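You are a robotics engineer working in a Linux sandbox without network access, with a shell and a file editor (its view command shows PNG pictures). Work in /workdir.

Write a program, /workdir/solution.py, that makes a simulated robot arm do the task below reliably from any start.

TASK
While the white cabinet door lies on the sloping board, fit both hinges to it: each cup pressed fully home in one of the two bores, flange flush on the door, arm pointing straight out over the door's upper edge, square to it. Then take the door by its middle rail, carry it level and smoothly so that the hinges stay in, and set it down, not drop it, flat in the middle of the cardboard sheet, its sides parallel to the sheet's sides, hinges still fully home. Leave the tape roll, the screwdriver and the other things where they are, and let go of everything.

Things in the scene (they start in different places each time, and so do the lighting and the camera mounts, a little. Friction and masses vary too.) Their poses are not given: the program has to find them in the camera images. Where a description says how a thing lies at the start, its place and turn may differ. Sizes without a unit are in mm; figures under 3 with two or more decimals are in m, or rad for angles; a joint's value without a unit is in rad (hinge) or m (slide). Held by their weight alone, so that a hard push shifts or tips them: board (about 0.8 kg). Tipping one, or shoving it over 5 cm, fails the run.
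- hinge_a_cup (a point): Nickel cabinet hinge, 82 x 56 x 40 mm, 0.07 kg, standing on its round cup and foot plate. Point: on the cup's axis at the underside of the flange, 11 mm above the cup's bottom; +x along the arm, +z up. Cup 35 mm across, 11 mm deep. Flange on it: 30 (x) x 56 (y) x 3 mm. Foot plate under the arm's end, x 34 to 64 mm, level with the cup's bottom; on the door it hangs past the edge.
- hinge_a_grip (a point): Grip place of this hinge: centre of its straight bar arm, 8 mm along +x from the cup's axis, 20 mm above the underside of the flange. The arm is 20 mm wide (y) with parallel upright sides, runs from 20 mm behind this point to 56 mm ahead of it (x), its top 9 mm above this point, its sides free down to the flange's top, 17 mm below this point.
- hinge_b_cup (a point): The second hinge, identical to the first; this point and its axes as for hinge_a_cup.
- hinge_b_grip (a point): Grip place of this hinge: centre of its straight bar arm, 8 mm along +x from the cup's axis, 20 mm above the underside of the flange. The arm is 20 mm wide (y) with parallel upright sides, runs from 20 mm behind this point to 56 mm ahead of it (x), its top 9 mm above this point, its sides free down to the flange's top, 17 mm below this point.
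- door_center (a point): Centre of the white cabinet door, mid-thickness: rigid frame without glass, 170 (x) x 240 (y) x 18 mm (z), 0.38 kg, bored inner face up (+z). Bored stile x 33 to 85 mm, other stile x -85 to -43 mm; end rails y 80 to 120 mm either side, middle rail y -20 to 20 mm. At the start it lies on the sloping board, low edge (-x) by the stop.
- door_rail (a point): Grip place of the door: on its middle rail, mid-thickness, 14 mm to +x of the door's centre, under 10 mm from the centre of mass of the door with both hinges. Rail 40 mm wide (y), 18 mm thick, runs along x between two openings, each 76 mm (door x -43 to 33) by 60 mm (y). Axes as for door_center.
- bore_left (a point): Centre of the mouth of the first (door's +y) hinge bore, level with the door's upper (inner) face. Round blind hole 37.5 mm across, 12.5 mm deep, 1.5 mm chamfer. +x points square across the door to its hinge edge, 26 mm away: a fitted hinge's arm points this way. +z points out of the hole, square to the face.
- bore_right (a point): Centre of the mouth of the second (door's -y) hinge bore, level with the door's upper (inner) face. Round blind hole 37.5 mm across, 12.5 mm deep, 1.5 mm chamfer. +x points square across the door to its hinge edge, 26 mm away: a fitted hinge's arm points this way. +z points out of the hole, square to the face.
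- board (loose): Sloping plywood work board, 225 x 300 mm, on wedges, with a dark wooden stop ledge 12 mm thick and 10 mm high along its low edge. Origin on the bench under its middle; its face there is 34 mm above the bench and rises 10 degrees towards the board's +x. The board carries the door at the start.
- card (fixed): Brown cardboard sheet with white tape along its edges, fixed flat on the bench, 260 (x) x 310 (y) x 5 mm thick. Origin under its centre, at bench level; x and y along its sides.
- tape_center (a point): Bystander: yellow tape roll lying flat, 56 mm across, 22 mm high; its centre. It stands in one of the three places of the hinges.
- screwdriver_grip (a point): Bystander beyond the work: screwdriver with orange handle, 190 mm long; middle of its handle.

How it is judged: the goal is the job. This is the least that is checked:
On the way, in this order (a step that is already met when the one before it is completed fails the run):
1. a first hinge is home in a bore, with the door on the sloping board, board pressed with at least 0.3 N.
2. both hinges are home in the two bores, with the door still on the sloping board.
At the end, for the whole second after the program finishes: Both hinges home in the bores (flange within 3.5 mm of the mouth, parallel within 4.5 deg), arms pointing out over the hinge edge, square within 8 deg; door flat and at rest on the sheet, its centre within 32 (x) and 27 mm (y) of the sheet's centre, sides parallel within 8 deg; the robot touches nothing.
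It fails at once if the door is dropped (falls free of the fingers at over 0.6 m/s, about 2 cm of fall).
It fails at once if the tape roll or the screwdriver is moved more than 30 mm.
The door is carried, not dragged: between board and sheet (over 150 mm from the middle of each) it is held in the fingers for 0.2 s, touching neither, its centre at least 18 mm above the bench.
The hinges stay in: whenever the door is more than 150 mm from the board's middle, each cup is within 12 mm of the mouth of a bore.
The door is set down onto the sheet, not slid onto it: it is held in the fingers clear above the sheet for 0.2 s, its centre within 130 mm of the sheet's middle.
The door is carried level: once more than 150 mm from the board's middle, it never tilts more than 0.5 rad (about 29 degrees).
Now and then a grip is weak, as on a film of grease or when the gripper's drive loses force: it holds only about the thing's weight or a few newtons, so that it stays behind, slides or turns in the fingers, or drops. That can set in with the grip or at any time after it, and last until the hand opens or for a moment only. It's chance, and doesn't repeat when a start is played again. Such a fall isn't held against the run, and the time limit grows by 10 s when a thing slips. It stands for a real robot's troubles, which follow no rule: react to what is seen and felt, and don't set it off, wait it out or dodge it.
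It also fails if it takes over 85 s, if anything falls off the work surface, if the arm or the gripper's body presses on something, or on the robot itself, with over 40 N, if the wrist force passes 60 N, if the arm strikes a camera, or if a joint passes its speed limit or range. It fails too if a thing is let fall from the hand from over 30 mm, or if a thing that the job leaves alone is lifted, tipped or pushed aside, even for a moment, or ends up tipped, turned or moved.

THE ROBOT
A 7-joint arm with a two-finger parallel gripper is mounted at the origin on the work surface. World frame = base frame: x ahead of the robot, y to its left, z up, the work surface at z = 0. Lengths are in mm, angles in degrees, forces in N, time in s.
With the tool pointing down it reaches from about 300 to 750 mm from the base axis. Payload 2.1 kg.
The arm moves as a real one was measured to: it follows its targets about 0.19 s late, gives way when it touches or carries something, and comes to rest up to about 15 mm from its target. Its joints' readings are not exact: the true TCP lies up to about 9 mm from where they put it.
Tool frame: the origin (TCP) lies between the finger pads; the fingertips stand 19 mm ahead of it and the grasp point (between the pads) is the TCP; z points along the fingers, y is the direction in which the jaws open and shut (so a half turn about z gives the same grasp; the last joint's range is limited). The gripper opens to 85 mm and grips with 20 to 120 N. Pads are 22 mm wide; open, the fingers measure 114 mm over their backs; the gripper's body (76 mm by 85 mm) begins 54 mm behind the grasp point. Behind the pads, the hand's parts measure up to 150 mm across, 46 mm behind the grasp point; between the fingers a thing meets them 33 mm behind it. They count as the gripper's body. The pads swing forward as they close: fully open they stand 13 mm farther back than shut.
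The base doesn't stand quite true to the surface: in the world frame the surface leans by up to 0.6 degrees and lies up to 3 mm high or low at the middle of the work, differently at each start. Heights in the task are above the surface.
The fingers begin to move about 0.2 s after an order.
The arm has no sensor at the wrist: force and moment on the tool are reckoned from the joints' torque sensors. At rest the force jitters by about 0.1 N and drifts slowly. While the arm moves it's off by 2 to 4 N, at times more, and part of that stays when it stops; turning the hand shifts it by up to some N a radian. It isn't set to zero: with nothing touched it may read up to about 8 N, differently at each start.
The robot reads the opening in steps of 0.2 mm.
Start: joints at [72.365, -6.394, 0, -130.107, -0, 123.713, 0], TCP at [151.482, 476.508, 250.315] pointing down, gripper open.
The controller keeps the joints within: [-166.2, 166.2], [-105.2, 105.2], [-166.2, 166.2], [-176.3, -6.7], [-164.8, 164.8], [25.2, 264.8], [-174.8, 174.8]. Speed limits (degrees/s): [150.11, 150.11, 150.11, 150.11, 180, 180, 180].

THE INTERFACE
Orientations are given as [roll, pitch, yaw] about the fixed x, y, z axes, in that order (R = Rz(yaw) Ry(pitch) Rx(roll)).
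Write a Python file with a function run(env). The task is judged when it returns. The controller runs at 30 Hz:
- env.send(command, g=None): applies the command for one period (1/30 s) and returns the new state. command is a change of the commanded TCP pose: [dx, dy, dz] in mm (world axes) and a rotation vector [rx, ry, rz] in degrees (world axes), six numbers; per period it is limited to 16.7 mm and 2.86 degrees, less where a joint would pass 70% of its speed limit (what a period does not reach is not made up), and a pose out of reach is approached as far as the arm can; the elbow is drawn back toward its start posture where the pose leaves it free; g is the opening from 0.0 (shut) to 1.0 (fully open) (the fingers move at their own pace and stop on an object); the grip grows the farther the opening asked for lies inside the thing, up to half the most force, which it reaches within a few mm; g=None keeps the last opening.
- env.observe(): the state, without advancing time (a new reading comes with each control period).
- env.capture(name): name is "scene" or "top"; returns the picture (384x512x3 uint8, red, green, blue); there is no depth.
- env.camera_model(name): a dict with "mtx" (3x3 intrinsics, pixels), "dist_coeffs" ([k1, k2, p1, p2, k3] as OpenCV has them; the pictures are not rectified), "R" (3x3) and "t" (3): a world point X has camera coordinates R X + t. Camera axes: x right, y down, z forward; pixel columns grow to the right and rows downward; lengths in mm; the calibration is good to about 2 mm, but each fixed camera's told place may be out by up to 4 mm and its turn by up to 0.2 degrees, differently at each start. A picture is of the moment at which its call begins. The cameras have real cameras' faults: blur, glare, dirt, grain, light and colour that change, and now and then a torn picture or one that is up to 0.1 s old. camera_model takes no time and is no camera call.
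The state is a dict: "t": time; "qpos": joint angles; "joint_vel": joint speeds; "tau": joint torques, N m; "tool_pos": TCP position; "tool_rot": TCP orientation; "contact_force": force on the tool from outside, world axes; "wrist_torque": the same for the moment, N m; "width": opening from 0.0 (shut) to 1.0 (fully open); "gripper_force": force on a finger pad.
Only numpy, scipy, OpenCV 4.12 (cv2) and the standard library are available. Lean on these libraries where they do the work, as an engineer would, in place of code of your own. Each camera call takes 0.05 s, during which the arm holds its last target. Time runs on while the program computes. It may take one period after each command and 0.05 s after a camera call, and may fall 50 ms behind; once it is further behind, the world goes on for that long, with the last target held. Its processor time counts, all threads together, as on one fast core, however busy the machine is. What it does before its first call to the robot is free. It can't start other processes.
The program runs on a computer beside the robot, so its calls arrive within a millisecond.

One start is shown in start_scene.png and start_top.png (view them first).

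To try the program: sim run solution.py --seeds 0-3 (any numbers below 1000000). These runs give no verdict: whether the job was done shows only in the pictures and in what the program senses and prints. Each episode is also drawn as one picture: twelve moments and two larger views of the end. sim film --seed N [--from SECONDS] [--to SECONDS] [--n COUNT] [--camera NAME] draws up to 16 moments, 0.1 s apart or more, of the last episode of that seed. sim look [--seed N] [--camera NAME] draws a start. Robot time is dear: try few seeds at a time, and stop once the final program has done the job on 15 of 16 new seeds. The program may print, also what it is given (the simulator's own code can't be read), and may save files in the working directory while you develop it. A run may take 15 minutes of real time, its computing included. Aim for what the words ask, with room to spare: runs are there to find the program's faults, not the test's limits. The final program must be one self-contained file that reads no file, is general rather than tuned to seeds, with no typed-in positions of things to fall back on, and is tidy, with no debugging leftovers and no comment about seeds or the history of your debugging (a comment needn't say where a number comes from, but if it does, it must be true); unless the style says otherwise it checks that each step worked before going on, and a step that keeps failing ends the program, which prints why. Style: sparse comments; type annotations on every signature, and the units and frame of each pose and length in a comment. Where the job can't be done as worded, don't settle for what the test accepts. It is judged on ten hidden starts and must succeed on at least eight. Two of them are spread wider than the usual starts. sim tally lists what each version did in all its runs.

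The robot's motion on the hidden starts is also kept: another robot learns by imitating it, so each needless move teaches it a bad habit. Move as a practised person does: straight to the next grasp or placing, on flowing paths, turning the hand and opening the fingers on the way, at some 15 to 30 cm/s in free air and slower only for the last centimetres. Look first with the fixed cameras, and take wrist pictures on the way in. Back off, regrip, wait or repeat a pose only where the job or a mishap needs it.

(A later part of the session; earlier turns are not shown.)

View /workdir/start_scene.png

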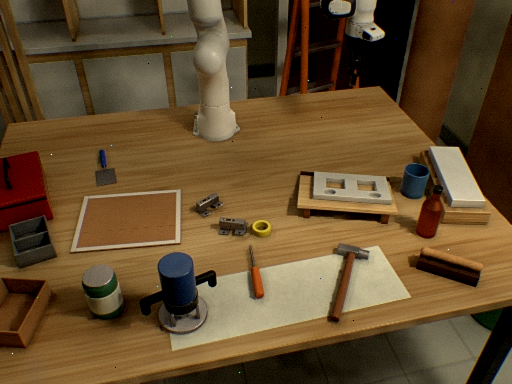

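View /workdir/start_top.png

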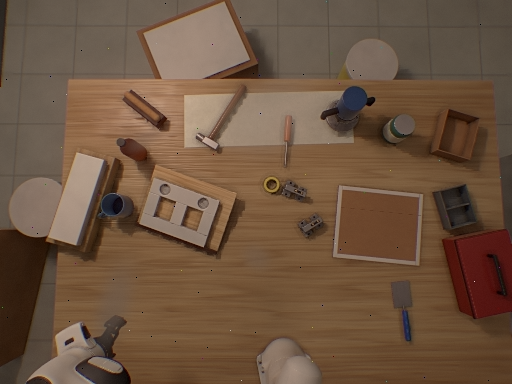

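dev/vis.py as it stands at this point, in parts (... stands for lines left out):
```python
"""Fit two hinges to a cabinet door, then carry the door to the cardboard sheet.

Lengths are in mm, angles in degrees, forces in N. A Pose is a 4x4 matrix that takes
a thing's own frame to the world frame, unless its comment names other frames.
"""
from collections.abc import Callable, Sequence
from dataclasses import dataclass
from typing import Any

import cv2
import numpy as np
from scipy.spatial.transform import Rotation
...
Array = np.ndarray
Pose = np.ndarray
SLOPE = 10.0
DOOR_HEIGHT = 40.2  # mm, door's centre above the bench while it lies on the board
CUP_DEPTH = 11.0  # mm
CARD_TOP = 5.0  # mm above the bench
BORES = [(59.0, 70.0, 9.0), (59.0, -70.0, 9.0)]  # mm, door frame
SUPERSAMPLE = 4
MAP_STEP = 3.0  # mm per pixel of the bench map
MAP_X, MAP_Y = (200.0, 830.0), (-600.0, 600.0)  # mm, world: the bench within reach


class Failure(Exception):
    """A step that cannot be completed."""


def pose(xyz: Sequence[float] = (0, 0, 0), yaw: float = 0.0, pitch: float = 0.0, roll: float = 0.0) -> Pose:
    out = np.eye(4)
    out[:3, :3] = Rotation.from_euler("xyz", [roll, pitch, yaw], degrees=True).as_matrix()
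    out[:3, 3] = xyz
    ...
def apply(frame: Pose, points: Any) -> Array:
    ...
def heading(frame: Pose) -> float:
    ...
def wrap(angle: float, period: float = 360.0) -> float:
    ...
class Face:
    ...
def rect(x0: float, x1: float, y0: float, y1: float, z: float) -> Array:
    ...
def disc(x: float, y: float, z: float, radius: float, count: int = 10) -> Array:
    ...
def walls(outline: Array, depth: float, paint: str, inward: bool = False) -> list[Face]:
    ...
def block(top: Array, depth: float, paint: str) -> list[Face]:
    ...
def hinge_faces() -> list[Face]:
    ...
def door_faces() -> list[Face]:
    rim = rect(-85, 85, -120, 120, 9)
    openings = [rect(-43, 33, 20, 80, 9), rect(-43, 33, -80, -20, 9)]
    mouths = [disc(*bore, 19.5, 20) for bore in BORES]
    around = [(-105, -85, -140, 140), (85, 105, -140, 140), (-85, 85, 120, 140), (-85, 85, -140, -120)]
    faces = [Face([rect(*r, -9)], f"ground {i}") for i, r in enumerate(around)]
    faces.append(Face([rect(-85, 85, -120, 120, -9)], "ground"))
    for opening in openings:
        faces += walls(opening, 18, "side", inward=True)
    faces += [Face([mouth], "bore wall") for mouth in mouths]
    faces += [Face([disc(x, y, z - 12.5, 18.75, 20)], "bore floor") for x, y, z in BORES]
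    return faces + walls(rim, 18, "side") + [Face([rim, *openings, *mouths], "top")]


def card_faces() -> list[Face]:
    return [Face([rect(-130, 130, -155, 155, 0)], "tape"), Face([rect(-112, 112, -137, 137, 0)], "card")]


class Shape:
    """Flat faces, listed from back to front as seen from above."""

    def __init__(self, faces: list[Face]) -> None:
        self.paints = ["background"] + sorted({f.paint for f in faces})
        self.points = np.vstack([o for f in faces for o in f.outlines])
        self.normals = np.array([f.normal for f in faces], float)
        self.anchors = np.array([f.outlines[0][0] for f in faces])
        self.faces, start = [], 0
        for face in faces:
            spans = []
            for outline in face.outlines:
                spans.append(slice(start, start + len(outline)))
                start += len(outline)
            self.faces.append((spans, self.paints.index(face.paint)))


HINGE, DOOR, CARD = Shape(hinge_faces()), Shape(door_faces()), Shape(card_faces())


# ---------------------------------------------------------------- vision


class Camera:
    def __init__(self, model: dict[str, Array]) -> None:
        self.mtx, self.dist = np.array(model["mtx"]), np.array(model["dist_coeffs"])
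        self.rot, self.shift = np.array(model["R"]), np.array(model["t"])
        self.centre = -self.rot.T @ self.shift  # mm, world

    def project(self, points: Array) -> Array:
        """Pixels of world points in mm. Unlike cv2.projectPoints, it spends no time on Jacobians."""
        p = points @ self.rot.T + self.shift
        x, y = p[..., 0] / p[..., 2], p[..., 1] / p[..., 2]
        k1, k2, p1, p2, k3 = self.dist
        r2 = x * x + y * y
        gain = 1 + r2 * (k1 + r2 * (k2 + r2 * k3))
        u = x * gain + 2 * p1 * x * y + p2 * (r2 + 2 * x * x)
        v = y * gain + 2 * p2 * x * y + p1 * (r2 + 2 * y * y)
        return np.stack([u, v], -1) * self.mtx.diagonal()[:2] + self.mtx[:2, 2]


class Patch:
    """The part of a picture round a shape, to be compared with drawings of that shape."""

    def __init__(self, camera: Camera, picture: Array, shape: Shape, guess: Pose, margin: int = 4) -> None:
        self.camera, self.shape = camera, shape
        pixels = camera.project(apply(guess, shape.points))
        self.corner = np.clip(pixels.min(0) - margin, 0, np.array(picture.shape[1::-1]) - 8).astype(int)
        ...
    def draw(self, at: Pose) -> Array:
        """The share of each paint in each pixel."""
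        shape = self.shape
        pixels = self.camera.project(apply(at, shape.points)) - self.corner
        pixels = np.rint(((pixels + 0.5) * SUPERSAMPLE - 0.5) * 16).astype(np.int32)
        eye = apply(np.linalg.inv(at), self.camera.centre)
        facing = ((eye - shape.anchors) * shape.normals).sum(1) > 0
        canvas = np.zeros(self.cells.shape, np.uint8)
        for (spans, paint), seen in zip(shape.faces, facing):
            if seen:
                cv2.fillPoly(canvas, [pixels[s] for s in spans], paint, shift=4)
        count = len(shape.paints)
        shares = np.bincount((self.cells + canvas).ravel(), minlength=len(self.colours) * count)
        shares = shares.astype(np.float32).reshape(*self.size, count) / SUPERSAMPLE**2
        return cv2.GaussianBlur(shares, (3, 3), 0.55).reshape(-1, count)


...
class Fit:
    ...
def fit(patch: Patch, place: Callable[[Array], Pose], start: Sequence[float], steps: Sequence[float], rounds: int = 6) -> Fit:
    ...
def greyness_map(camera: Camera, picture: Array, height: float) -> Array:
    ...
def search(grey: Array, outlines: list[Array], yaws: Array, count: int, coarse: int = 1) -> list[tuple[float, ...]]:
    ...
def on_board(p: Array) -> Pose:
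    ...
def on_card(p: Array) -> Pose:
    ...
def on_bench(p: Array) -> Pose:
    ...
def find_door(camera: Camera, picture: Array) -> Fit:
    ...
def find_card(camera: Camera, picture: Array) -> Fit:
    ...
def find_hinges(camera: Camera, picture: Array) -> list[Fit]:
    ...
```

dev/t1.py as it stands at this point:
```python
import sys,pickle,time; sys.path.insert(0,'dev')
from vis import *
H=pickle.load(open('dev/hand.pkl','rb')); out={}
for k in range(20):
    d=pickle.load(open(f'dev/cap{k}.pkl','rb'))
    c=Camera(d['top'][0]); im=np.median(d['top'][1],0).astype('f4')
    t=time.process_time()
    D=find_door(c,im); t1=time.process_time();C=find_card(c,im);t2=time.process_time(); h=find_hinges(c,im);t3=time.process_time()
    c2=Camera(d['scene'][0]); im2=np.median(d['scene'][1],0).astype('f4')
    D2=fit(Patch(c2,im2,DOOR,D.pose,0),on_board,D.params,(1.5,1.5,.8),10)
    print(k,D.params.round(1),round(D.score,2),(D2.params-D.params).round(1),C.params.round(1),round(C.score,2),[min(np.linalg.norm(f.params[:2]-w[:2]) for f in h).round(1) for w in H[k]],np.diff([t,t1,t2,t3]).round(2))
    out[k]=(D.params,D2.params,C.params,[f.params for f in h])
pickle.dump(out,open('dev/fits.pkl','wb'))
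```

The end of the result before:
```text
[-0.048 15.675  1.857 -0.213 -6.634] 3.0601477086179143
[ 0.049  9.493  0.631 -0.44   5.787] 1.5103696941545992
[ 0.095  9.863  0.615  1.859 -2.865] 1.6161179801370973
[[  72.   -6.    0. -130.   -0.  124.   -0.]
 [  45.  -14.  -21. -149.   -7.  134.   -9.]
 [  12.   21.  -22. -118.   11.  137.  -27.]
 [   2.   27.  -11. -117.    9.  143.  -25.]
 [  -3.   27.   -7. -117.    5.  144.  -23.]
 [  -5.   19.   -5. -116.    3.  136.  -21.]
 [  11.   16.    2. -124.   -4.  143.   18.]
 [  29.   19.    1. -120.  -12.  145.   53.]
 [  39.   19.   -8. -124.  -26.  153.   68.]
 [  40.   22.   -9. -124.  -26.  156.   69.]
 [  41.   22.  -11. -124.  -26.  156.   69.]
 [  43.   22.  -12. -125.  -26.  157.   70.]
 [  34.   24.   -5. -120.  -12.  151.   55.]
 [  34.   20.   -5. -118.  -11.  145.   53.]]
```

```bash
cd /workdir; cat > solution.py <<'E'
"""Fit two hinges to a cabinet door, then carry the door to the cardboard sheet.

Lengths are in mm, angles in degrees, forces in N. A Pose is a 4x4 matrix from a thing's
own frame to the world frame, unless its comment names another. The hand frame is the tool
frame turned half round x, so that z points from the fingers up to the wrist.
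"""
from collections import deque
from collections.abc import Callable, Sequence
from dataclasses import dataclass
from typing import Any

import cv2
import numpy as np
from scipy.ndimage import convolve1d
from scipy.spatial.transform import Rotation

cv2.setNumThreads(1)

Array = np.ndarray
Pose = np.ndarray

SLOPE = 10.0  # degrees
DOOR_HEIGHT = 40.2  # mm, the door's centre above the bench while it lies on the board
CUP_DEPTH = 11.0  # mm
CARD_TOP = 5.0  # mm above the bench
BORES = [(59.0, 70.0, 9.0), (59.0, -70.0, 9.0)]  # mm, door frame
HINGE_GRIP = (10.0, 0.0, 26.0)  # mm, the TCP in the hinge frame
DOOR_GRIP = (14.0, 0.0, 12.0)  # mm, the TCP in the door frame
HINGE_OPENING, DOOR_OPENING, FULL_OPENING = 44.0, 64.0, 85.0  # mm between the pads
LEAD_IN_TILT = 8.0  # degrees by which the cup's heel leads into the bore
TRIES = 4

PERIOD = 1 / 30  # s
FAST, SLOW = 270.0, 70.0  # mm/s
TURN_SPEED = 76.0  # degrees/s

SUPERSAMPLE = 4
MAP_STEP = 3.0  # mm per pixel of the bench map
MAP_X, MAP_Y = (200.0, 830.0), (-600.0, 600.0)  # mm, world: the bench within reach


class Failure(Exception):
    """A step that cannot be completed."""


def pose(xyz: Sequence[float] = (0, 0, 0), yaw: float = 0.0, pitch: float = 0.0, roll: float = 0.0) -> Pose:
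    out = np.eye(4)
    out[:3, :3] = Rotation.from_euler("xyz", [roll, pitch, yaw], degrees=True).as_matrix()
    out[:3, 3] = xyz
    return out


def raised(frame: Pose, height: float) -> Pose:
    """The pose moved up by height mm along world z."""
    return pose((0, 0, height)) @ frame


def apply(frame: Pose, points: Any) -> Array:
    return np.asarray(points, float) @ frame[:3, :3].T + frame[:3, 3]


def relative(base: Pose, frame: Pose) -> Pose:
    return np.linalg.inv(base) @ frame


def heading(frame: Pose) -> float:
    return float(np.degrees(np.arctan2(frame[1, 0], frame[0, 0])))


def bearing(frame: Pose) -> float:
    return float(np.degrees(np.arctan2(frame[1, 3], frame[0, 3])))


def tilt(frame: Pose) -> float:
    return float(np.degrees(np.arccos(min(frame[2, 2], 1.0))))


def distance(a: Pose, b: Pose) -> float:
    """Horizontal distance in mm."""
    return float(np.linalg.norm(a[:2, 3] - b[:2, 3]))


def wrap(angle: float, period: float = 360.0) -> float:
    return (angle + period / 2) % period - period / 2


# ---------------------------------------------------------------- shapes


@dataclass
class Face:
    outlines: list[Array]  # mm, the thing's frame; any after the first are holes
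    paint: str  # faces of one paint share a colour, which is fitted to the picture
    normal: tuple[float, float, float] = (0, 0, 1)  # all zero for a convex solid, drawn as its hull
    body: int = 0  # which of the shape's poses carries it


def rect(x0: float, x1: float, y0: float, y1: float, z: float) -> Array:
    return np.array([[x0, y0, z], [x1, y0, z], [x1, y1, z], [x0, y1, z]], float)


def disc(x: float, y: float, z: float, radius: float, count: int = 10) -> Array:
    a = np.arange(count) * 2 * np.pi / count
    return np.c_[x + radius * np.cos(a), y + radius * np.sin(a), np.full(count, z)]


def walls(outline: Array, depth: float, inward: bool = False) -> list[Face]:
    faces = []
    for a, b in zip(outline, np.roll(outline, -1, 0)):
        n = np.array([b[1] - a[1], a[0] - b[0], 0]) * (-1 if inward else 1)
        side = round(np.arctan2(n[1], n[0]) / (np.pi / 2)) % 4
        faces.append(Face([np.array([a, b, b - (0, 0, depth), a - (0, 0, depth)])], f"side {side}", tuple(n)))
    return faces


def block(top: Array, depth: float, paint: str) -> list[Face]:
    return walls(top, depth) + [Face([top], paint)]


def hinge_base() -> list[Face]:
    faces = block(disc(0, 0, 0, 17.5, 12), CUP_DEPTH, "plate")
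    faces += block(rect(34, 64, -24, 24, -6), 5, "plate")
    faces += [Face([disc(49, y, -6, 2.5)], "hole") for y in (-18, 18)]
    faces += walls(rect(38, 60, -9, 9, 3), 9)
    faces += block(rect(-15, 15, -28, 28, 3), 3, "plate")
    return faces + [Face([disc(0, y, 3, 2.5)], "hole") for y in (-22, 22)]


def hinge_arm() -> list[Face]:
    faces = block(rect(-12, 64, -10, 10, 29), 26, "top")
    faces += [Face([rect(20, 53, -3.5, 3.5, 29)], "slot")]
    return faces + [Face([disc(x, 0, 29, 3.5)], "screw") for x in (28, 48)]


def door_faces() -> list[Face]:
    rim = rect(-85, 85, -120, 120, 9)
    openings = [rect(-43, 33, 20, 80, 9), rect(-43, 33, -80, -20, 9)]
    mouths = [disc(*bore, 19.5, 20) for bore in BORES]
    ground = [(-105, -85, -140, 140), (85, 105, -140, 140), (-85, 85, 120, 140), (-85, 85, -140, -120)]
    faces = [Face([rect(*r, -9)], f"ground {i}") for i, r in enumerate(ground + [(-85, 85, -120, 120)])]
    for opening in openings:
        faces += walls(opening, 18, inward=True)
    faces += [Face([mouth], "bore wall") for mouth in mouths]
    faces += [Face([disc(x, y, z - 12.5, 18.75, 20)], "bore floor") for x, y, z in BORES]
    return faces + walls(rim, 18) + [Face([rim, *openings, *mouths], "top")]


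def card_faces() -> list[Face]:
    return [Face([rect(-130, 130, -155, 155, 0)], "tape"), Face([rect(-112, 112, -137, 137, 0)], "card")]


def link(a: Array, b: Array, radius: float) -> list[Array]:
    along = (b - a) / np.linalg.norm(b - a) * radius
    across = along[::-1] * (1, -1)
    return [a + across, a - along, a - across, b - across, b + along, b + across]


HP = dict(pt=5., f0=7., f1=19., f2=4.5, ft=12., fh=11., r1=6., r2=5., h1=14., h2=10., h3=8., bz=62., by=35., bx=22., dr=35., da=47., az=82.4, bz2=88.9)
def half_hand(opening: float, side: int, body: int) -> list[Face]:
    """One finger, its linkage and half the palm: (y, z) profiles in mm in the hand frame, with half thicknesses."""
    globals().update(HP)
    pad = opening / 2
    drop = np.sqrt(57.0**2 - (pad - 5) ** 2)
    tip = 38 - drop
    pivot, knuckle, drive = np.array([12.7, az]), np.array([pad + f0, az - drop]), np.array([30.6, bz2])
    swing = np.arctan2(-drop, pad - 5) + np.radians(da)
    elbow, heel = drive + dr * np.array([np.cos(swing), np.sin(swing)]), knuckle + (f1, f2)
    parts = [
        ([(pad, tip), (pad + pt, tip), (pad + ft, tip + fh), (pad + ft, tip + 44), (pad, tip + 38)], 11),
        (link(pivot, knuckle, r1), h1),
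        (link(knuckle, heel, r2), h3),
        (link(heel, elbow, r2), h2),
        (link(drive, elbow, r2), h2),
        ([(0, bz), (by - 15, bz), (by, bz + 20), (by, 125), (0, 125)], bx),
    ]
    solids = [np.array([(x, side * y, z) for y, z in profile for x in (-half, half)]) for profile, half in parts]
    return [Face([solid], "hand", (0, 0, 0), body) for solid in solids]


class Shape:
    """Faces listed from back to front as seen from above."""

    def __init__(self, faces: list[Face]) -> None:
        self.paints = ["background"] + sorted({f.paint for f in faces})
        self.points = np.vstack([o for f in faces for o in f.outlines])
        self.point_body = np.array([f.body for f in faces for o in f.outlines for _ in o])
        self.face_body = np.array([f.body for f in faces])
        self.normals = np.array([f.normal for f in faces], float)
        self.anchors = np.array([f.outlines[0][0] for f in faces])
        self.faces, start = [], 0
        for face in faces:
            spans = []
            for outline in face.outlines:
                spans.append(slice(start, start + len(outline)))
                start += len(outline)
            self.faces.append((spans, self.paints.index(face.paint), not any(face.normal)))

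    def placed(self, poses: Array) -> Array:
        """Its points in mm in the world frame, given one pose per body."""
        frames = poses.reshape(-1, 4, 4)[self.point_body]
        return np.einsum("nij,nj->ni", frames[:, :3, :3], self.points) + frames[:, :3, 3]


HINGE_BASE, HINGE_ARM = hinge_base(), hinge_arm()
HINGE, DOOR, CARD = Shape(HINGE_BASE + HINGE_ARM), Shape(door_faces()), Shape(card_faces())


# ---------------------------------------------------------------- model fitting


class Camera:
    def __init__(self, model: dict[str, Array]) -> None:
        self.mtx, self.dist, self.rot = (np.array(model[key]) for key in ("mtx", "dist_coeffs", "R"))
        self.centre = -self.rot.T @ model["t"]  # mm, world

    def project(self, points: Array) -> Array:
        """Pixels of world points in mm. Unlike cv2.projectPoints, it spends no time on Jacobians."""
        p = (points - self.centre) @ self.rot.T
        x, y = p[..., 0] / p[..., 2], p[..., 1] / p[..., 2]
        k1, k2, p1, p2, k3 = self.dist
        r2 = x * x + y * y
        gain = 1 + r2 * (k1 + r2 * (k2 + r2 * k3))
        u = x * gain + 2 * p1 * x * y + p2 * (r2 + 2 * x * x)
        v = y * gain + 2 * p2 * x * y + p1 * (r2 + 2 * y * y)
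        return np.stack([u, v], -1) * self.mtx.diagonal()[:2] + self.mtx[:2, 2]

    def across(self, point: Array) -> Array:
        """Two world unit vectors square to the line of sight to a point: sideways and upward."""
        sight = point - self.centre
        sideways = np.cross(sight, (0, 0, 1))
        axes = np.array([sideways, np.cross(sideways, sight)])
        return axes / np.linalg.norm(axes, axis=1, keepdims=True)


class Patch:
    """The part of a picture round a shape, to be compared with drawings of that shape."""

    def __init__(self, camera: Camera, picture: Array, shape: Shape, guess: Array, margin: int = 4,
                 backdrop: Array | None = None) -> None:
        self.camera, self.shape = camera, shape
        pixels = camera.project(shape.placed(guess))
        self.corner = np.clip(pixels.min(0) - margin, 0, np.array(picture.shape[1::-1]) - 8).astype(int)
        end = np.maximum(pixels.max(0).astype(int) + margin + 2, self.corner + 8)
        window = np.s_[self.corner[1]:end[1], self.corner[0]:end[0]]
        self.size = rows, cols = picture[window].shape[:2]
        self.colours = picture[window].reshape(-1, 3).astype(np.float32)
        cells = np.arange(rows * cols).reshape(self.size) * len(shape.paints)
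        self.cells = cells.repeat(SUPERSAMPLE, 0).repeat(SUPERSAMPLE, 1)
        inside = (self.draw(guess)[:, 0] < 0.5).reshape(self.size).astype(np.uint8)
        self.used = cv2.dilate(inside, cv2.getStructuringElement(cv2.MORPH_ELLIPSE, (2 * margin + 1,) * 2)).ravel() > 0
        # The background is a smooth colour field, plus an earlier picture of the same place if there is one.
        hats = [np.maximum(1 - np.abs(np.linspace(0, 2, n)[:, None] - np.arange(3)), 0) for n in self.size]
        self.field = np.kron(*hats).astype(np.float32)
        if backdrop is not None:
            earlier = backdrop[window].reshape(-1, 3)
            self.field = np.hstack([self.field, (earlier - earlier.mean(0)) / 40], dtype=np.float32)

    def draw(self, poses: Array) -> Array:
        """The share of each paint in each pixel."""
        shape = self.shape
        pixels = self.camera.project(shape.placed(poses)) - self.corner
        pixels = np.rint(((pixels + 0.5) * SUPERSAMPLE - 0.5) * 16).astype(np.int32)
        eyes = (np.linalg.inv(poses.reshape(-1, 4, 4)) @ np.r_[self.camera.centre, 1])[shape.face_body, :3]
        facing = ((eyes - shape.anchors) * shape.normals).sum(1) > 0
        canvas = np.zeros(self.cells.shape, np.uint8)
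        for (spans, paint, solid), seen in zip(shape.faces, facing):
            if solid:
                cv2.fillConvexPoly(canvas, cv2.convexHull(pixels[spans[0]]), paint, shift=4)
            elif seen:
                cv2.fillPoly(canvas, [pixels[s] for s in spans], paint, shift=4)
        count = len(shape.paints)
        shares = np.bincount((self.cells + canvas).ravel(), minlength=len(self.colours) * count)
        shares = shares.astype(np.float32).reshape(*self.size, count) / SUPERSAMPLE**2
        return cv2.GaussianBlur(shares, (3, 3), 0.55).reshape(-1, count)

    def design(self, poses: Array) -> Array:
        shares = self.draw(poses)[self.used]
        return np.hstack([shares[:, 1:], shares[:, :1] * self.field[self.used]])

    def compare(self, poses: Array, nudged: list[tuple[Array, Array]]) -> tuple[Array, Array, float, dict[str, float]]:
        """Weighted colour errors, their slopes along pairs of nudged poses, a score, and each paint's brightness."""
        design, mean = self.design(poses), self.colours[self.used].mean(0)
        colours = self.colours[self.used] - mean
        weight = np.ones((len(colours), 1), np.float32)
        for _ in range(2):
            solver = np.linalg.inv(design.T @ (design * weight) + 0.05 * np.eye(design.shape[1])) @ (design * weight).T
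            paints = solver @ colours
            error = colours - design @ paints
            noise = error.T @ (error * weight) / weight.sum() + 4 * np.eye(3)
            whiten = np.linalg.cholesky(np.linalg.inv(noise))
            weight = 1 / (1 + ((error @ whiten) ** 2).sum(1, keepdims=True) / 12)
        slopes = []
        for more, less in nudged:
            change = (self.design(more) - self.design(less)) @ paints / 2
            slopes.append(((change - design @ (solver @ change)) @ whiten * np.sqrt(weight)).ravel())
        score = np.linalg.slogdet(np.cov(colours.T) + 4 * np.eye(3))[1] - np.linalg.slogdet(noise)[1]
        brightness = dict(zip(self.shape.paints[1:], (paints + mean).mean(1)))
        return (error @ whiten * np.sqrt(weight)).ravel(), np.array(slopes).T, float(score), brightness


@dataclass
class Fit:
    pose: Array  # a Pose, or one per body
    params: Array
    score: float  # log of the factor by which the drawing shrinks the unexplained colour variance
    brightness: dict[str, float]


def fit(patches: Sequence[Patch], place: Callable[[Array], Array], start: Sequence[float],
        steps: Sequence[float], rounds: int = 6) -> Fit:
    """Robust Gauss-Newton on the parameters of a pose; the colours are solved for anew in each round."""
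    params, scale = np.array(start, float), np.array(steps, float)
    for _ in range(rounds):
        nudged = [(place(params + step), place(params - step)) for step in np.diag(scale)]
        errors, slopes, _, _ = zip(*(patch.compare(place(params), nudged) for patch in patches))
        move = np.linalg.lstsq(np.vstack(slopes), np.concatenate(errors), rcond=None)[0]
        params += np.clip(1.2 * move, -3, 3) * scale
        if np.abs(move).max() < 0.08:
            break
    _, _, scores, brightness = zip(*(patch.compare(place(params), []) for patch in patches))
    return Fit(place(params), params, float(np.mean(scores)), brightness[0])


def greyness_map(camera: Camera, picture: Array, height: float) -> Array:
    """Log of blue over red, high on white and metal, on the level height mm above the bench; rows are world x."""
    x, y = np.meshgrid(np.arange(*MAP_X, MAP_STEP), np.arange(*MAP_Y, MAP_STEP), indexing="ij")
    pixels = camera.project(np.dstack([x, y, np.full_like(x, height)])).astype(np.float32)
    grey = np.log((picture[..., 2] + 8) / (picture[..., 0] + 8)).astype(np.float32)
    return cv2.remap(cv2.medianBlur(grey, 3), pixels, None, cv2.INTER_LINEAR, borderMode=cv2.BORDER_REPLICATE)


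def search(grey: Array, outlines: list[Array], yaws: Array, count: int, coarse: int = 1) -> list[Array]:
    """The best matches of a silhouette in a greyness map, as (x, y, yaw) in mm and degrees in the world frame."""
    grey = cv2.resize(grey, None, fx=1 / coarse, fy=1 / coarse, interpolation=cv2.INTER_AREA)
    step = MAP_STEP * coarse
    half = int(np.linalg.norm(np.vstack(outlines)[:, :2], axis=1).max() / step) + 3
    scores = []
    for yaw in yaws:
        canvas = np.zeros((2 * half + 1,) * 2, np.uint8)
        turned = [apply(pose(yaw=yaw), outline)[:, 1::-1] / step + half for outline in outlines]
        cv2.fillPoly(canvas, [np.rint(t * 16).astype(np.int32) for t in turned], 255, cv2.LINE_AA, 4)
        near = cv2.dilate((canvas > 127).astype(np.float32), cv2.getStructuringElement(cv2.MORPH_ELLIPSE, (7, 7)))
        near /= near.sum()
        template = cv2.GaussianBlur(canvas.astype(np.float32), (5, 5), 0.8)
        template = (template - (template * near).sum()) * near
        mean, square, match = (cv2.filter2D(a, -1, k) for a, k in ((grey, near), (grey * grey, near), (grey, template)))
        spread = (np.maximum(square - mean * mean, 0) + 0.03**2) * (template**2).sum() / near.max()
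        scores.append(match / np.sqrt(spread))
    stack = np.array(scores)
    best, found = stack.max(0), []
    for _ in range(count):
        col, row = cv2.minMaxLoc(best)[3]
        x, y = np.array([row, col]) * step + (MAP_X[0], MAP_Y[0]) + (step - MAP_STEP) / 2
        found.append(np.array([x, y, yaws[stack[:, row, col].argmax()]]))
        cv2.circle(best, (col, row), int(45 / step), -1, -1)
    return found


def on_board(p: Array) -> Pose:
    return pose((p[0], p[1], DOOR_HEIGHT), p[2], -SLOPE)


def on_card(p: Array) -> Pose:
    return pose((p[0], p[1], CARD_TOP), p[2])


def standing(p: Array) -> Pose:
    """A hinge from the world x, y of the middle of its length, its yaw and, if given, its height above the bench."""
    return pose((p[0], p[1], CUP_DEPTH + p[3:].sum()), p[2]) @ pose((-24.5, 0, 0))


DOOR_OUTLINE = [rect(-84, 84, -120, 120, 0), rect(-42, 32, 20, 80, 0), rect(-42, 32, -80, -20, 0)]
CARD_OUTLINE = [face.outlines[0] for face in card_faces()]
HINGE_SIDE = np.array([[40, 27, 0], [10, 27, 0], [10, 11, 0], [-10, 11, 0], [-10, 27, 0], [-40, 27, 0]], float)
HINGE_OUTLINE = [np.vstack([HINGE_SIDE, -HINGE_SIDE])]


class Eyes:
    """Both fixed cameras. The poses it reports are in the world frame as the top camera sees it."""

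    def __init__(self, env: Any) -> None:
        self.env = env
        self.top, self.scene = (Camera(env.camera_model(name)) for name in ("top", "scene"))
        self.survey()

    def picture(self, name: str, count: int = 1) -> Array:
        return np.median([self.env.capture(name) for _ in range(count)], 0).astype(np.float32)

    def survey(self) -> None:
        """Picture the bench with the arm out of the way."""
        self.overhead, self.backdrop = self.picture("top", 3), self.picture("scene", 3)

    def both(self, shape: Shape, guess: Pose, margin: int) -> list[Patch]:
        views = ((self.top, self.overhead), (self.scene, self.backdrop))
        return [Patch(camera, picture, shape, guess, margin) for camera, picture in views]

    def door_on_board(self) -> Pose:
        """Find the door, and shift the scene camera so that both cameras agree on it."""
        grey = greyness_map(self.top, self.overhead, DOOR_HEIGHT + 9)
        start = search(grey, DOOR_OUTLINE, np.arange(-90, 90, 6), 1, 2)[0]
        above = fit([Patch(self.top, self.overhead, DOOR, on_board(start), 0)], on_board, start, (1.5, 1.5, 0.8), 8)
        aside = above
        for step in (3.0, 1.5):
            patch = Patch(self.scene, self.backdrop, DOOR, aside.pose, 0)
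            aside = fit([patch], on_board, aside.params, (step, step, 0.8), 8)
        print('door', above.params.round(1), (aside.params - above.params).round(1), round(above.score, 2), round(aside.score, 2))
        if min(above.score, aside.score) < 2.0:
            raise Failure("the door was not found")
        self.scene.centre += above.pose[:3, 3] - aside.pose[:3, 3]
        return on_board(np.r_[above.params[:2], (above.params[2] + aside.params[2]) / 2])

    def card(self) -> Pose:
        grey = cv2.morphologyEx(greyness_map(self.top, self.overhead, CARD_TOP), cv2.MORPH_TOPHAT, np.ones((9, 9)))
        start = search(grey, CARD_OUTLINE, np.arange(-90, 90, 6), 1, 3)[0]
        found = fit([Patch(self.top, self.overhead, CARD, on_card(start))], on_card, start, (2, 2, 0.8))
        print('card', found.params.round(1), round(found.score, 2))
        if found.score < 1.2:
            raise Failure("the cardboard sheet was not found")
        return found.pose

    def loose_hinges(self, count: int) -> list[Pose]:
        fits = []
        for start in search(greyness_map(self.top, self.overhead, 14), HINGE_OUTLINE, np.arange(0, 180, 12), 7):
            patch = Patch(self.top, self.overhead, HINGE, standing(start))
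            ways = [fit([patch], standing, start + (0, 0, turn), (1.2, 1.2, 2.5), 4) for turn in (0, 180)]
            ways.sort(key=lambda f: -f.score)
            print('  cand', ways[0].params.round(1), np.round([f.score for f in ways], 2), round(ways[0].brightness["slot"] / ways[0].brightness["top"], 2))
            fits += [ways[0]] if ways[0].brightness["slot"] < 0.75 * ways[0].brightness["top"] else []
        fits = sorted(fits, key=lambda f: -f.score)[:count]
        fits = [fit(self.both(HINGE, f.pose, 4), standing, np.r_[f.params, 0], (1.2, 1.2, 2.5, 1.5)) for f in fits]
        for f in fits: print('hinge', f.params.round(1), round(f.score, 2))
        return [f.pose for f in fits]

    def hand(self, picture: Array, guess: Pose, opening: float, vertical: float, held: Pose | None = None) -> Fit:
        """Locate the hand, and the hinge in it if held (a pose in the hand frame) is given.

        One camera cannot tell height from depth; vertical weighs how readily an error is put down to height.
        """
        near = 1 if apply(np.linalg.inv(guess), self.scene.centre)[1] > 0 else -1
        far_half, near_half = half_hand(opening, -near, 0), half_hand(opening, near, 0)
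        faces = far_half + near_half
        if held is not None:
            base, arm = ([Face(f.outlines, f.paint, f.normal, 1) for f in part] for part in (HINGE_BASE, HINGE_ARM))
            faces = base + far_half + arm + near_half
        shape, across = Shape(faces), self.scene.across(guess[:3, 3])
        axes = across * (1, 1, vertical)
        axes /= (axes * across).sum(1, keepdims=True)

        def place(p: Array) -> Array:
            hand = pose(p[:2] @ axes) @ guess
            return hand[None] if held is None else np.array([hand, hand @ pose((p[2], p[3], 0), pitch=p[4]) @ held])

        start = np.zeros(2 if held is None else 5)
        wide = Patch(self.scene, picture, shape, place(start), 8)
        dark = wide.draw(place(start))[:, shape.paints.index("hand")].reshape(wide.size)[8:-8, 8:-8]
        light = np.sqrt(wide.colours.mean(1)).reshape(wide.size)
        shift = np.array(cv2.minMaxLoc(cv2.matchTemplate(light[6:], dark[6:], cv2.TM_CCOEFF_NORMED))[2]) - 8
        pixel_steps = self.scene.project(guess[:3, 3] + axes) - self.scene.project(guess[:3, 3])
        start[:2] = np.linalg.solve(pixel_steps.T, shift)
        patch = Patch(self.scene, picture, shape, place(start), 4, self.backdrop)
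        # The wrist hides the palm, so the picture counts only below it.
        top_row = self.scene.project(apply(place(start)[0], (0, 0, 85)))[1] - patch.corner[1]
        patch.used &= np.arange(len(patch.used)) // patch.size[1] > top_row
        return fit([patch], place, start, (1.5, 1.5, 2.0, 1.2, 2.5)[:len(start)])

    def hinge_near(self, picture: Array, guess: Pose) -> Fit:
        """Fit a hinge near a pose; the parameters are its offsets along y and z in mm, pitch and yaw."""
        patch = Patch(self.scene, picture, HINGE, guess, 4, self.backdrop)
        return fit([patch], lambda p: guess @ pose((0, p[0], p[1]), p[3], p[2]), np.zeros(4), (1.2, 1.5, 2.5, 2.5))


# ---------------------------------------------------------------- the arm


def coordinates(hand: Pose) -> Array:
    """World x, y, z in mm, then yaw and a tilt vector in degrees. The yaw unwinds as the last joint does."""
    axis = np.cross((0, 0, 1), hand[:3, 2])
    lean = axis / max(np.linalg.norm(axis), 1e-9) * tilt(hand)
    yaw = heading(Rotation.from_rotvec(-lean, degrees=True).as_matrix() @ hand[:3, :3])
    return np.r_[hand[:3, 3], bearing(hand) + wrap(yaw - bearing(hand)), lean[:2]]


def orientation(c: Array) -> Rotation:
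    return Rotation.from_rotvec([c[4], c[5], 0], degrees=True) * Rotation.from_euler("z", c[3], degrees=True)


class Arm:
    """Tracks a reference in hand coordinates, cancelling the arm's sag and friction with a disturbance observer."""

    def __init__(self, env: Any) -> None:
        self.env, self.state = env, env.observe()
        self.offset = np.zeros(3)  # mm, world: where the cameras see the TCP, less where the joints put it
        self.reference = coordinates(self.hand())
        self.command, self.trim = self.reference.copy(), np.zeros(6)
        self.model, self.model_speed = self.reference.copy(), np.zeros(6)
        self.pending = deque([self.reference.copy()] * 2, maxlen=2)
        self.forces = deque([self.state["contact_force"]], maxlen=6)
        self.tare = np.zeros(3)

    def hand(self) -> Pose:
        return pose(self.state["tool_pos"] + self.offset, *self.state["tool_rot"][::-1]) @ pose(roll=180)

    def opening(self) -> float:
        return self.state["width"] * FULL_OPENING

    def force(self) -> Array:
        """Force on the hand in N, world axes, since the last tare."""
        return np.mean(list(self.forces)[-2:], 0) - self.tare

    def zero_force(self) -> None:
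        self.tare = np.mean(self.forces, 0)

    def error(self) -> Array:
        """Where the hand is, less the reference."""
        error = coordinates(self.hand()) - self.reference - np.r_[self.offset, 0, 0, 0]
        error[3] = wrap(error[3])
        return error

    def step(self, opening: float | None = None, push: Array | None = None) -> None:
        """One period. With push (N, world axes) the hand presses that way and yields sideways like a spring."""
        change = self.reference - self.trim - self.command
        change /= max(1.0, np.linalg.norm(change[:3]) / 16.0, np.linalg.norm(change[3:]) / 2.82)
        turn = (orientation(self.command + change) * orientation(self.command).inv()).as_rotvec(degrees=True)
        self.command = self.command + change
        before = self.state["t"]
        self.state = self.env.send(np.r_[change[:3], turn], None if opening is None else opening / FULL_OPENING)
        self.forces.append(self.state["contact_force"])
        for _ in range(max(1, round((self.state["t"] - before) / PERIOD))):
            for _ in range(4):
                self.model_speed += (95 * (self.pending[0] - self.model) - 12.5 * self.model_speed) * PERIOD / 4
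                self.model += self.model_speed * PERIOD / 4
            self.pending.append(self.command)
        surprise = self.error() + self.reference - self.model - self.trim
        if push is not None:
            axis, force = push / np.linalg.norm(push), self.force()
            surprise[:3] -= force / 1.5
            surprise[:3] -= axis * (axis @ surprise[:3] + 0.45 * axis @ (force + push))
        self.trim += 0.22 * surprise

    def plan(self, legs: Sequence[tuple[Pose, float]], blend: float = 0.55) -> Array:
        """References through hand poses, each reached at its speed in mm/s, with the corners rounded over blend s."""
        points, times = [self.reference], [0.0]
        for hand, speed in legs:
            point = coordinates(hand) - np.r_[self.offset, 0, 0, 0]
            change = point - points[-1]
            times.append(times[-1] + max(np.linalg.norm(change[:3]) / speed, np.linalg.norm(change[3:]) / TURN_SPEED, 0.01))
            points.append(point)
        window = np.hanning(2 * round(blend / PERIOD / 2) + 1)
        clock = np.arange(-blend / 2 + 2 * PERIOD, times[-1] + blend / 2, PERIOD)
        path = np.array([np.interp(clock, times, values) for values in np.transpose(points)]).T
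        return convolve1d(path, window / window.sum(), axis=0, mode="nearest")

    def move(self, legs: Sequence[tuple[Pose, float]], opening: float | None = None, blend: float = 0.55,
             abort: Callable[[], bool] | None = None) -> bool:
        for self.reference in self.plan(legs, blend):
            self.step(opening)
            if abort and abort():
                return False
        return True

    def settle(self, tolerance: float, patience: float) -> None:
        """Let the hand catch up to within tolerance mm of the reference, for at most patience s."""
        for _ in range(round(patience / PERIOD)):
            before = self.state["tool_pos"]
            self.step()
            crept = np.linalg.norm(self.state["tool_pos"] - before)
            if np.linalg.norm(self.error()[:3]) < tolerance and crept < tolerance / 8:
                return

    def rebase(self, trim: Array) -> None:
        """After pressing: take the present place as the reference, and go back to a free-air trim."""
        self.reference = self.reference + np.r_[self.error()[:3], 0, 0, 0]
        self.trim = trim.copy()

    def close(self) -> float:
        """Shut the fingers and return the opening in mm at which they stop."""
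        widths = []
        for _ in range(40):
            self.step(0.0)
            widths.append(self.opening())
            if len(widths) > 9 and widths[-3] - widths[-1] < 0.3:
                break
        return widths[-1]

    def release(self, opening: float) -> None:
        held = self.opening()
        for _ in range(20):
            self.step(opening)
            if self.opening() > min(held + 3, opening - 1):
                return


# ---------------------------------------------------------------- the job


def reachable(hand: Pose, limit: float) -> Pose:
    """The hand turned, if need be, to within limit degrees of the bearing from the base."""
    twist = wrap(heading(hand) - bearing(hand))
    return hand @ pose(yaw=np.clip(twist, -limit, limit) - twist)


class Job:
    def __init__(self, env: Any) -> None:
        self.env, self.eyes = env, Eyes(env)
        self.door, self.card = self.eyes.door_on_board(), self.eyes.card()
        self.loose = self.eyes.loose_hinges(2)
        if len(self.loose) < 2:
            raise Failure("the two hinges were not found")
        self.arm = Arm(env)
        self.exit: list[tuple[Pose, float]] = []  # legs that take the fingers clear of what they last let go

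    def travel(self, legs: list[tuple[Pose, float]], opening: float) -> None:
        self.arm.move(self.exit + legs, opening)
        self.exit = []

    def look(self, vertical: float, held: Pose | None = None) -> tuple[Array, Pose | None]:
        """Correct the hand's offset from a scene picture; return it with the held hinge's pose in the hand frame."""
        self.arm.state = self.env.observe()
        guess, picture = self.arm.hand(), self.eyes.picture("scene")
        seen = self.eyes.hand(picture, guess, self.arm.opening(), vertical, held)
        self.arm.offset = self.arm.offset + seen.pose[0, :3, 3] - guess[:3, 3]
        print(f"  t={self.arm.state['t']:.1f} look", seen.params.round(1), round(seen.score, 2), 'off', self.arm.offset.round(1), 'err', self.arm.error().round(1))
        return picture, None if held is None else relative(*seen.pose)

    def pick_hinge(self, hinge: Pose) -> Pose | None:
        """Grasp a hinge and return its pose in the hand frame."""
        arm = self.arm
        grasp = hinge @ pose(HINGE_GRIP)
        hover = reachable(grasp, 163) @ pose((0, 0, 36))
        self.travel([(raised(hover, 40), FAST), (hover, 150)], HINGE_OPENING)
        arm.settle(8, 0.5)
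        self.look(1.0)
        twist = wrap(heading(grasp) - heading(arm.hand()))
        last_joint = arm.state["qpos"][6]
        grasp = grasp @ pose(yaw=last_joint - np.clip(last_joint - twist, -172, 172) - twist)
        arm.zero_force()
        arm.move([(grasp @ pose((0, 0, 28)), SLOW), (grasp, SLOW)], blend=0.35, abort=lambda: arm.force()[2] > 10)
        arm.settle(4, 0.4)
        width = arm.close()
        held = relative(arm.hand(), hinge)
        print(f"  t={arm.state['t']:.1f} grasp", round(width, 1), held[:3, 3].round(1), arm.force().round(1), round(arm.state['gripper_force'], 1))
        return pose((held[0, 3], 0, held[2, 3]), pitch=-np.degrees(np.arcsin(held[2, 0])))

    def seat_hinge(self, held: Pose, bore: Pose) -> None:
        arm = self.arm

        def hand_at(x: float, z: float, heel_down: float) -> Pose:
            return bore @ pose((x, 0, z), pitch=-heel_down) @ np.linalg.inv(held)

        hover = hand_at(3, 28, LEAD_IN_TILT)
        lift = raised(arm.hand(), 70)
        arm.move([(lift, 200), (raised(hover, 12), FAST), (hover, SLOW)])
        arm.settle(3, 0.7)
        _, held = self.look(0.3, held)
        arm.zero_force()
        arm.move([(hand_at(3, 20, LEAD_IN_TILT), 40), (hand_at(3, 12, LEAD_IN_TILT), 40)], blend=0.3)
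        trim, push = arm.trim.copy(), -10 * bore[:3, 2]
        for _ in range(60):
            arm.step(push=push)
            if arm.force() @ bore[:3, 2] > 4:
                break
        print(f"  t={arm.state['t']:.1f} touch", relative(bore, arm.hand() @ held)[:3, 3].round(1), arm.force().round(1))
        for arm.reference in arm.plan([(hand_at(-2, 12, LEAD_IN_TILT), 15), (hand_at(0, 12, 0), 4)], 0.25):
            arm.step(push=push)
        for _ in range(45):
            before = arm.state["tool_pos"]
            arm.step(push=push)
            if arm.force() @ bore[:3, 2] > 7 and np.linalg.norm(arm.state["tool_pos"] - before) < 0.12:
                break
        print(f"  t={arm.state['t']:.1f} home", relative(bore, arm.hand() @ held)[:3, 3].round(1), arm.force().round(1))
        _, held = self.look(0.3, held)
        print("   seen", relative(bore, arm.hand() @ held)[:3, 3].round(1), round(tilt(relative(bore, arm.hand() @ held)), 1))
        arm.rebase(trim)
        arm.release(HINGE_OPENING)
        self.exit = [(arm.hand() @ pose((0, 0, 48)), 180)]

    def pick_door(self) -> Pose:
        arm = self.arm
        grasp = self.door @ pose(DOOR_GRIP)
        self.travel([(grasp @ pose((0, 0, 58)), 200), (grasp @ pose((0, 0, 34)), 120)], DOOR_OPENING)
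        arm.settle(8, 0.5)
        picture, _ = self.look(0.3)
        for bore in BORES:
            f = self.eyes.hinge_near(picture, self.door @ pose(bore))
            print('   fitted', f.params.round(1), round(f.score, 2))
        arm.zero_force()
        arm.move([(grasp @ pose((0, 0, 26)), SLOW), (grasp, SLOW)], blend=0.35, abort=lambda: arm.force()[2] > 10)
        arm.settle(4, 0.4)
        width = arm.close()
        held = relative(arm.hand(), self.door)
        print(f"  t={arm.state['t']:.1f} grasp", round(width, 1), held[:3, 3].round(1), arm.force().round(1), round(arm.state['gripper_force'], 1))
        return pose((held[0, 3], 0, held[2, 3]))

    def place_door(self, held: Pose) -> None:
        arm = self.arm
        yaw = heading(self.door) + wrap(heading(self.card) - heading(self.door), 180)
        goal = pose((*self.card[:2, 3], CARD_TOP + 9), yaw)
        start = self.door[:2, 3]
        path = [(raised(self.door, 30), 90),
                (pose((*(start + 0.06 * (goal[:2, 3] - start)), 92), heading(self.door)), 110),
                (pose((*(start + 0.55 * (goal[:2, 3] - start)), 88), (heading(self.door) + yaw) / 2), 230),
                (raised(goal, 42), 230), (raised(goal, 12), SLOW)]
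        arm.move([(door @ np.linalg.inv(held), speed) for door, speed in path], blend=0.7)
        arm.zero_force()
        trim = arm.trim.copy()
        for _ in range(120):
            before = arm.state["tool_pos"]
            arm.step(push=np.array([0, 0, -10.0]))
            if arm.force()[2] > 7 and abs(arm.state["tool_pos"][2] - before[2]) < 0.12:
                break
        print(f"  t={arm.state['t']:.1f} down", relative(goal, arm.hand() @ held)[:3, 3].round(1), arm.force().round(1))
        arm.rebase(trim + (0, 0, 4, 0, 0, 0))
        arm.release(DOOR_OPENING)
        arm.move([(raised(arm.hand(), 90), 180)])
        arm.settle(8, 0.5)
        self.look(0.3)

    def work(self) -> None:
        self.loose.sort(key=lambda h: distance(h, self.arm.hand()))
        bores = sorted((self.door @ pose(b) for b in BORES), key=lambda b: -distance(b, self.loose[1]))
        for hinge, bore in zip(self.loose, bores):
            self.seat_hinge(self.pick_hinge(hinge), bore)
        self.place_door(self.pick_door())


def run(env: Any) -> None:
    try:
        Job(env).work()
    except Failure as failure:
        print(f"Stopped: {failure}")
E
cat > dev/tail.py <<'E'

# ---- development recorder
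import pickle as _pk, sys as _sys, os as _os
_run=run
class _Rec:
    def __init__(s,env): s.e=env; s.log=[]; s.pics=[]; s.looks=[]; s.fault=None
    def send(s,c,g=None):
        f=_sys._getframe(1); arm=f.f_locals['self']; names=[]
        while f and f.f_code.co_name!='work': names.append(f.f_code.co_name); f=f.f_back
        if s.fault: g=s.fault(s,names,g)
        st=s.e.send(c,g); s.log.append(('/'.join(n[:6] for n in names[:0:-1]),arm.reference.copy(),arm.trim.copy(),st,arm.tare.copy())); return st
    def capture(s,n):
        st=s.e.observe(); p=s.e.capture(n); s.pics.append((n,st,p)); return p
    def __getattr__(s,k): return getattr(s.e,k)
def run(env):
    r=_Rec(env); h=Eyes.hand
    if '_fault' in globals(): r.fault=_fault
    def hand(self,picture,*a):
        f=h(self,picture,*a); r.looks.append((picture.astype('u1'),a,f.pose,self.scene.centre.copy(),self.backdrop.astype('u1'))); return f
    Eyes.hand=hand
    try: _run(r)
    finally:
        for n in ('top','scene'): r.pics.append((n,env.observe(),env.capture(n)))
        _pk.dump((r.log,r.pics,r.looks,{n:env.camera_model(n) for n in ('top','scene')}),open('/workdir/dev/last.pkl','wb'))
E
cat > dev/go.sh <<'E'
#!/bin/bash
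cd /workdir; mkdir -p dev/runs; cat solution.py dev/tail.py $FAULT > dev/trial.py
for s in "$@"; do sim run dev/trial.py --seeds $s | grep -v -e '^1 run' -e 'printed:' ${QUIET:+-e cand}; mv dev/last.pkl dev/runs/$s.pkl; done
E
chmod +x dev/go.sh
cat > dev/t1.py <<'E'
import sys,pickle,time; sys.path.insert(0,'.')
from solution import *
class Env:
    def __init__(s,k): s.d=pickle.load(open(f'dev/cap{k}.pkl','rb')); s.i=0
    def camera_model(s,n): return s.d[n][0]
    def capture(s,n): s.i+=1; return s.d[n][1][s.i%3]
for k in range(20):
    t=time.process_time(); e=Eyes(Env(k)); e.door_on_board(); e.card(); e.loose_hinges(2); print('--',k,round(time.process_time()-t,2))
E
OPENBLAS_NUM_THREADS=1 python dev/t1.py > dev/o.txt; head -36 dev/o.txt; grep -v cand dev/o.txt | tr '\n' ' ' | sed 's/door/\ndoor/g'; echo; grep cand dev/o.txt | awk '$NF<0.75' | sed 's/.*\] \[//' | sort -n | head -40 | tr '\n' ';'
```

```text
door [492.9 202.8  -3.5] [3.9 3.  1.1] 4.02 2.43
card [ 613.1 -366.3  -11.5] 3.44
  cand [ 626.1 -137.7   93.8] [4.17 2.75] 0.22
  cand [ 304.6 -476.9  160.6] [4.18 4.13] 1.0
  cand [ 544.3 -161.6  174.5] [3.82 3.03] 0.23
  cand [456.5 305.9  10.6] [2.43 2.09] 0.96
  cand [500.5 599.6 123.6] [2.77 2.42] 0.55
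  cand [429.  129.3  92.9] [2.53 2.23] 1.0
  cand [773.1 311.9 270.5] [3.68 3.24] 0.87
hinge [ 626.5 -138.6   93.8   -2.5] 3.26
hinge [ 544.5 -162.5  174.6   -2.7] 2.7
-- 0 1.5
door [476.  234.9 -14.3] [ 6.9 -6.9 -0.1] 4.06 3.87
card [ 444.4 -366.5    0.9] 3.74
  cand [610.6 -97.8   9.7] [4.39 3.23] 0.39
  cand [680.9  42.3  71.2] [4.27 3.32] 0.36
  cand [ 245.8 -485.     5.5] [3.44 3.29] 1.02
  cand [ 195.6 -487.7  180.7] [2.26 2.16] 0.87
  cand [514.4 147.5  73.7] [2.28 2.03] 0.79
  cand [470.2 597.6 177.3] [3.21 3.18] 0.72
  cand [397.8 176.8  85. ] [2.42 2.07] 1.01
hinge [610.7 -97.2   9.2  -0.8] 4.24
hinge [ 6.811e+02  4.250e+01  7.140e+01 -5.000e-01] 4.5
-- 1 1.36
door [473.6 289.2  -6.1] [-4.3  2.5  0.6] 4.74 5.04
card [ 412.8 -344.9   -8. ] 3.1
  cand [562.1  46.8 135.8] [3.87 3.05] 0.04
  cand [706.5 -33.6 328.2] [4.33 3.23] 0.03
  cand [482.  594.6   4. ] [2.79 2.79] 0.65
  cand [523.9 209.4  80.9] [2.5  2.31] 0.73
  cand [405.5 220.3  89.9] [2.89 2.54] 0.99
  cand [541.4 370.8 266.2] [2.59 2.31] 0.7
  cand [741.9 599.9 188.1] [2.36 2.19] 0.93
hinge [707.1 -33.6 328.4  -2.3] 4.07
hinge [562.5  47.2 136.1  -2.2] 3.83
-- 2 1.27

door [492.9 202.8  -3.5] [3.9 3.  1.1] 4.02 2.43 card [ 613.1 -366.3  -11.5] 3.44 hinge [ 626.5 -138.6   93.8   -2.5] 3.26 hinge [ 544.5 -162.5  174.6   -2.7] 2.7 -- 0 1.5 
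door [476.  234.9 -14.3] [ 6.9 -6.9 -0.1] 4.06 3.87 card [ 444.4 -366.5    0.9] 3.74 hinge [610.7 -97.2   9.2  -0.8] 4.24 hinge [ 6.811e+02  4.250e+01  7.140e+01 -5.000e-01] 4.5 -- 1 1.36 
door [473.6 289.2  -6.1] [-4.3  2.5  0.6] 4.74 5.04 card [ 412.8 -344.9   -8. ] 3.1 hinge [707.1 -33.6 328.4  -2.3] 4.07 hinge [562.5  47.2 136.1  -2.2] 3.83 -- 2 1.27 
door [436.3 269.6  -6.5] [ 6.2 -1.8  0.7] 4.86 4.29 card [ 5.555e+02 -3.339e+02  2.000e-01] 3.84 hinge [ 5.142e+02 -9.160e+01  2.189e+02 -3.000e-01] 3.95 hinge [452.1  54.6 265.6  -1.4] 3.71 -- 3 1.22 
door [408.4 221.6  12.3] [-9.6  2.5  0.4] 4.31 4.3 card [ 559.5 -376.5    1.9] 3.71 hinge [507.6 -81.5 140.   -1. ] 4.84 hinge [580.  -20.2 289.5  -1.6] 4.28 -- 4 0.93 
door [540.9 338.6  18.3] [-2.4 -1.6  0.9] 4.79 5.17 card [ 379.4 -365.6    9.9] 3.45 hinge [493.8  85.5 338.2  -3.2] 3.91 hinge [ 499.8 -125.2  145.2   -5.3] 3.86 -- 5 1.19 
door [463.7 184.4 -17.2] [-0.1  1.2  0. ] 3.72 4.3 card [ 584.1 -374.3    8.2] 3.37 hinge [ 5.285e+02 -9.980e+01  9.580e+01 -1.000e-01] 3.99 hinge [ 6.215e+02 -1.378e+02  8.560e+01 -6.000e-01] 4.2 -- 6 1.07 
door [447.5 207.4   3. ] [-5.4  4.6  0.5] 4.79 4.38 card [ 492.9 -376.3   -5. ] 3.86 hinge [678.9   3.3 271.1  -2.2] 4.18 hinge [ 441.2 -140.2  128.1   -3.2] 4.1 -- 7 1.11 
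door [444.5 281.9  -2.9] [10.7 -1.7 -0.2] 4.38 5.54 card [ 504.6 -276.2    3. ] 3.75 hinge [546.6  46.6 230.5   1.7] 4.14 hinge [689.5 -60.4 147.9   1.2] 3.98 -- 8 1.38 
door [421.6 262.5   6.4] [-6.2  1.3 -0.1] 5.09 5.47 card [ 623.2 -288.5   -6.5] 3.05 hinge [ 450.3 -126.2   83.7   -0.6] 4.12 hinge [471.8  18.7  57.2  -0.6] 4.14 -- 9 1.35 
door [504.5 269.7   4.7] [1.2 4.  0.5] 4.28 3.99 card [ 447.8 -328.3   -3.8] 3.51 hinge [544.8  47.2 331.9  -1.2] 4.48 hinge [443.2 -83.5 288.3  -1.3] 4.06 -- 10 1.02 
door [422.4 271.6  17.5] [ 5.5 -3.6  0. ] 3.27 3.44 card [ 465.7 -230.3   -8.2] 3.66 hinge [653.5 -21.2  68.6   2.1] 4.48 hinge [474.4  45.  307.9   0.5] 4.21 -- 11 1.4 
door [398.8 207.6 -30. ] [10.4 -4.4 -0.4] 4.47 3.92 card [ 429.  -276.5    0.7] 3.64 hinge [523.7 -43.7 285.    2.9] 4.2 hinge [606.9  28.7 150.3   2.8] 4.25 -- 12 1.49 
door [529.2 259.9 -12. ] [-1.5 -2.1  0.2] 4.42 5.43 card [ 604.7 -255.     3.6] 3.18 hinge [ 4.328e+02 -2.320e+01  1.073e+02 -3.000e-01] 3.89 hinge [615.2 -21.8 181.6  -1.1] 3.8 -- 13 1.08 
door [409.8 257.7 -15.1] [ 1.8 -1.3  0.1] 3.98 3.36 card [ 387.4 -311.8   -5.8] 3.2 hinge [431.9 -70.8 191.5  -0.8] 4.08 hinge [ 6.210e+02 -1.060e+02  1.384e+02 -1.000e-01] 3.95 -- 14 1.08 
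door [479.  346.7  16.9] [ 4.5 -1.   0.5] 4.6 4.77 card [ 507.8 -359.7    8. ] 2.98 hinge [551.4 -50.5 322.5  -3. ] 3.82 hinge [ 471.  -124.7  177.    -3.3] 3.69 -- 15 1.11 
door [523.3 229.   -6. ] [5.  6.6 0. ] 4.74 4.35 card [ 571.  -310.8   -3.5] 3.51 hinge [686.2 -11.8  67.2   0.9] 3.89 hinge [459.7 -30.9  99.1   1.3] 3.73 -- 16 1.26 
door [464.6 253.2   1. ] [ 6.9 -6.5  0.7] 4.89 5.46 card [ 496.5 -369.8    2.2] 2.9 hinge [ 4.666e+02 -3.000e-01  2.775e+02 -2.400e+00] 3.95 hinge [ 469.6 -133.8   74.9   -3.7] 3.66 -- 17 0.98 
door [531.6 311.3  -5.4] [5.2 1.7 0.2] 4.1 3.77 card [ 457.9 -334.5    5.5] 4.83 hinge [447.3  52.8 104.3   0. ] 4.57 hinge [ 4.797e+02 -9.440e+01  8.680e+01 -2.000e-01] 4.18 -- 18 1.28 
door [530.8 256.5  -7.4] [-6.8 -1.   0.3] 4.64 5.25 card [ 453.6 -319.1   -4.2] 3.65 hinge [630.7 -39.5  48.3  -2.4] 3.78 hinge [454.6  13.1 317.2  -1.5] 3.83 -- 19 1.29 
2.12 2.  ] 0.61;2.32 2.04] 0.74;2.5  2.31] 0.73;2.57 2.33] 0.63;2.59 2.31] 0.7;2.64 2.3 ] 0.67;2.66 2.26] 0.68;2.73 2.37] 0.72;2.77 2.42] 0.55;2.79 2.79] 0.65;2.85 2.82] 0.66;2.87 2.51] 0.67;3.07 2.93] 0.36;3.16 2.81] 0.08;3.19 3.09] 0.64;3.21 3.18] 0.72;3.23 2.97] 0.2;3.23 3.09] 0.37;3.48 3.41] 0.56;3.62 2.57] 0.14;3.75 2.41] 0.22;3.82 3.03] 0.23;3.84 2.75] 0.25;3.86 2.9 ] 0.28;3.87 2.66] 0.34;3.87 3.05] 0.04;3.9  2.91] 0.25;3.93 2.9 ] 0.24;3.97 3.01] 0.2;4.02 2.8 ] 0.19;4.02 2.84] 0.21;4.08 2.79] 0.2;4.08 2.88] 0.18;4.11 2.72] 0.18;4.12 3.05] 0.2;4.14 2.88] 0.24;4.17 2.75] 0.22;4.18 2.61] 0.11;4.18 3.24] 0.46;4.21 2.77] 0.2;
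```

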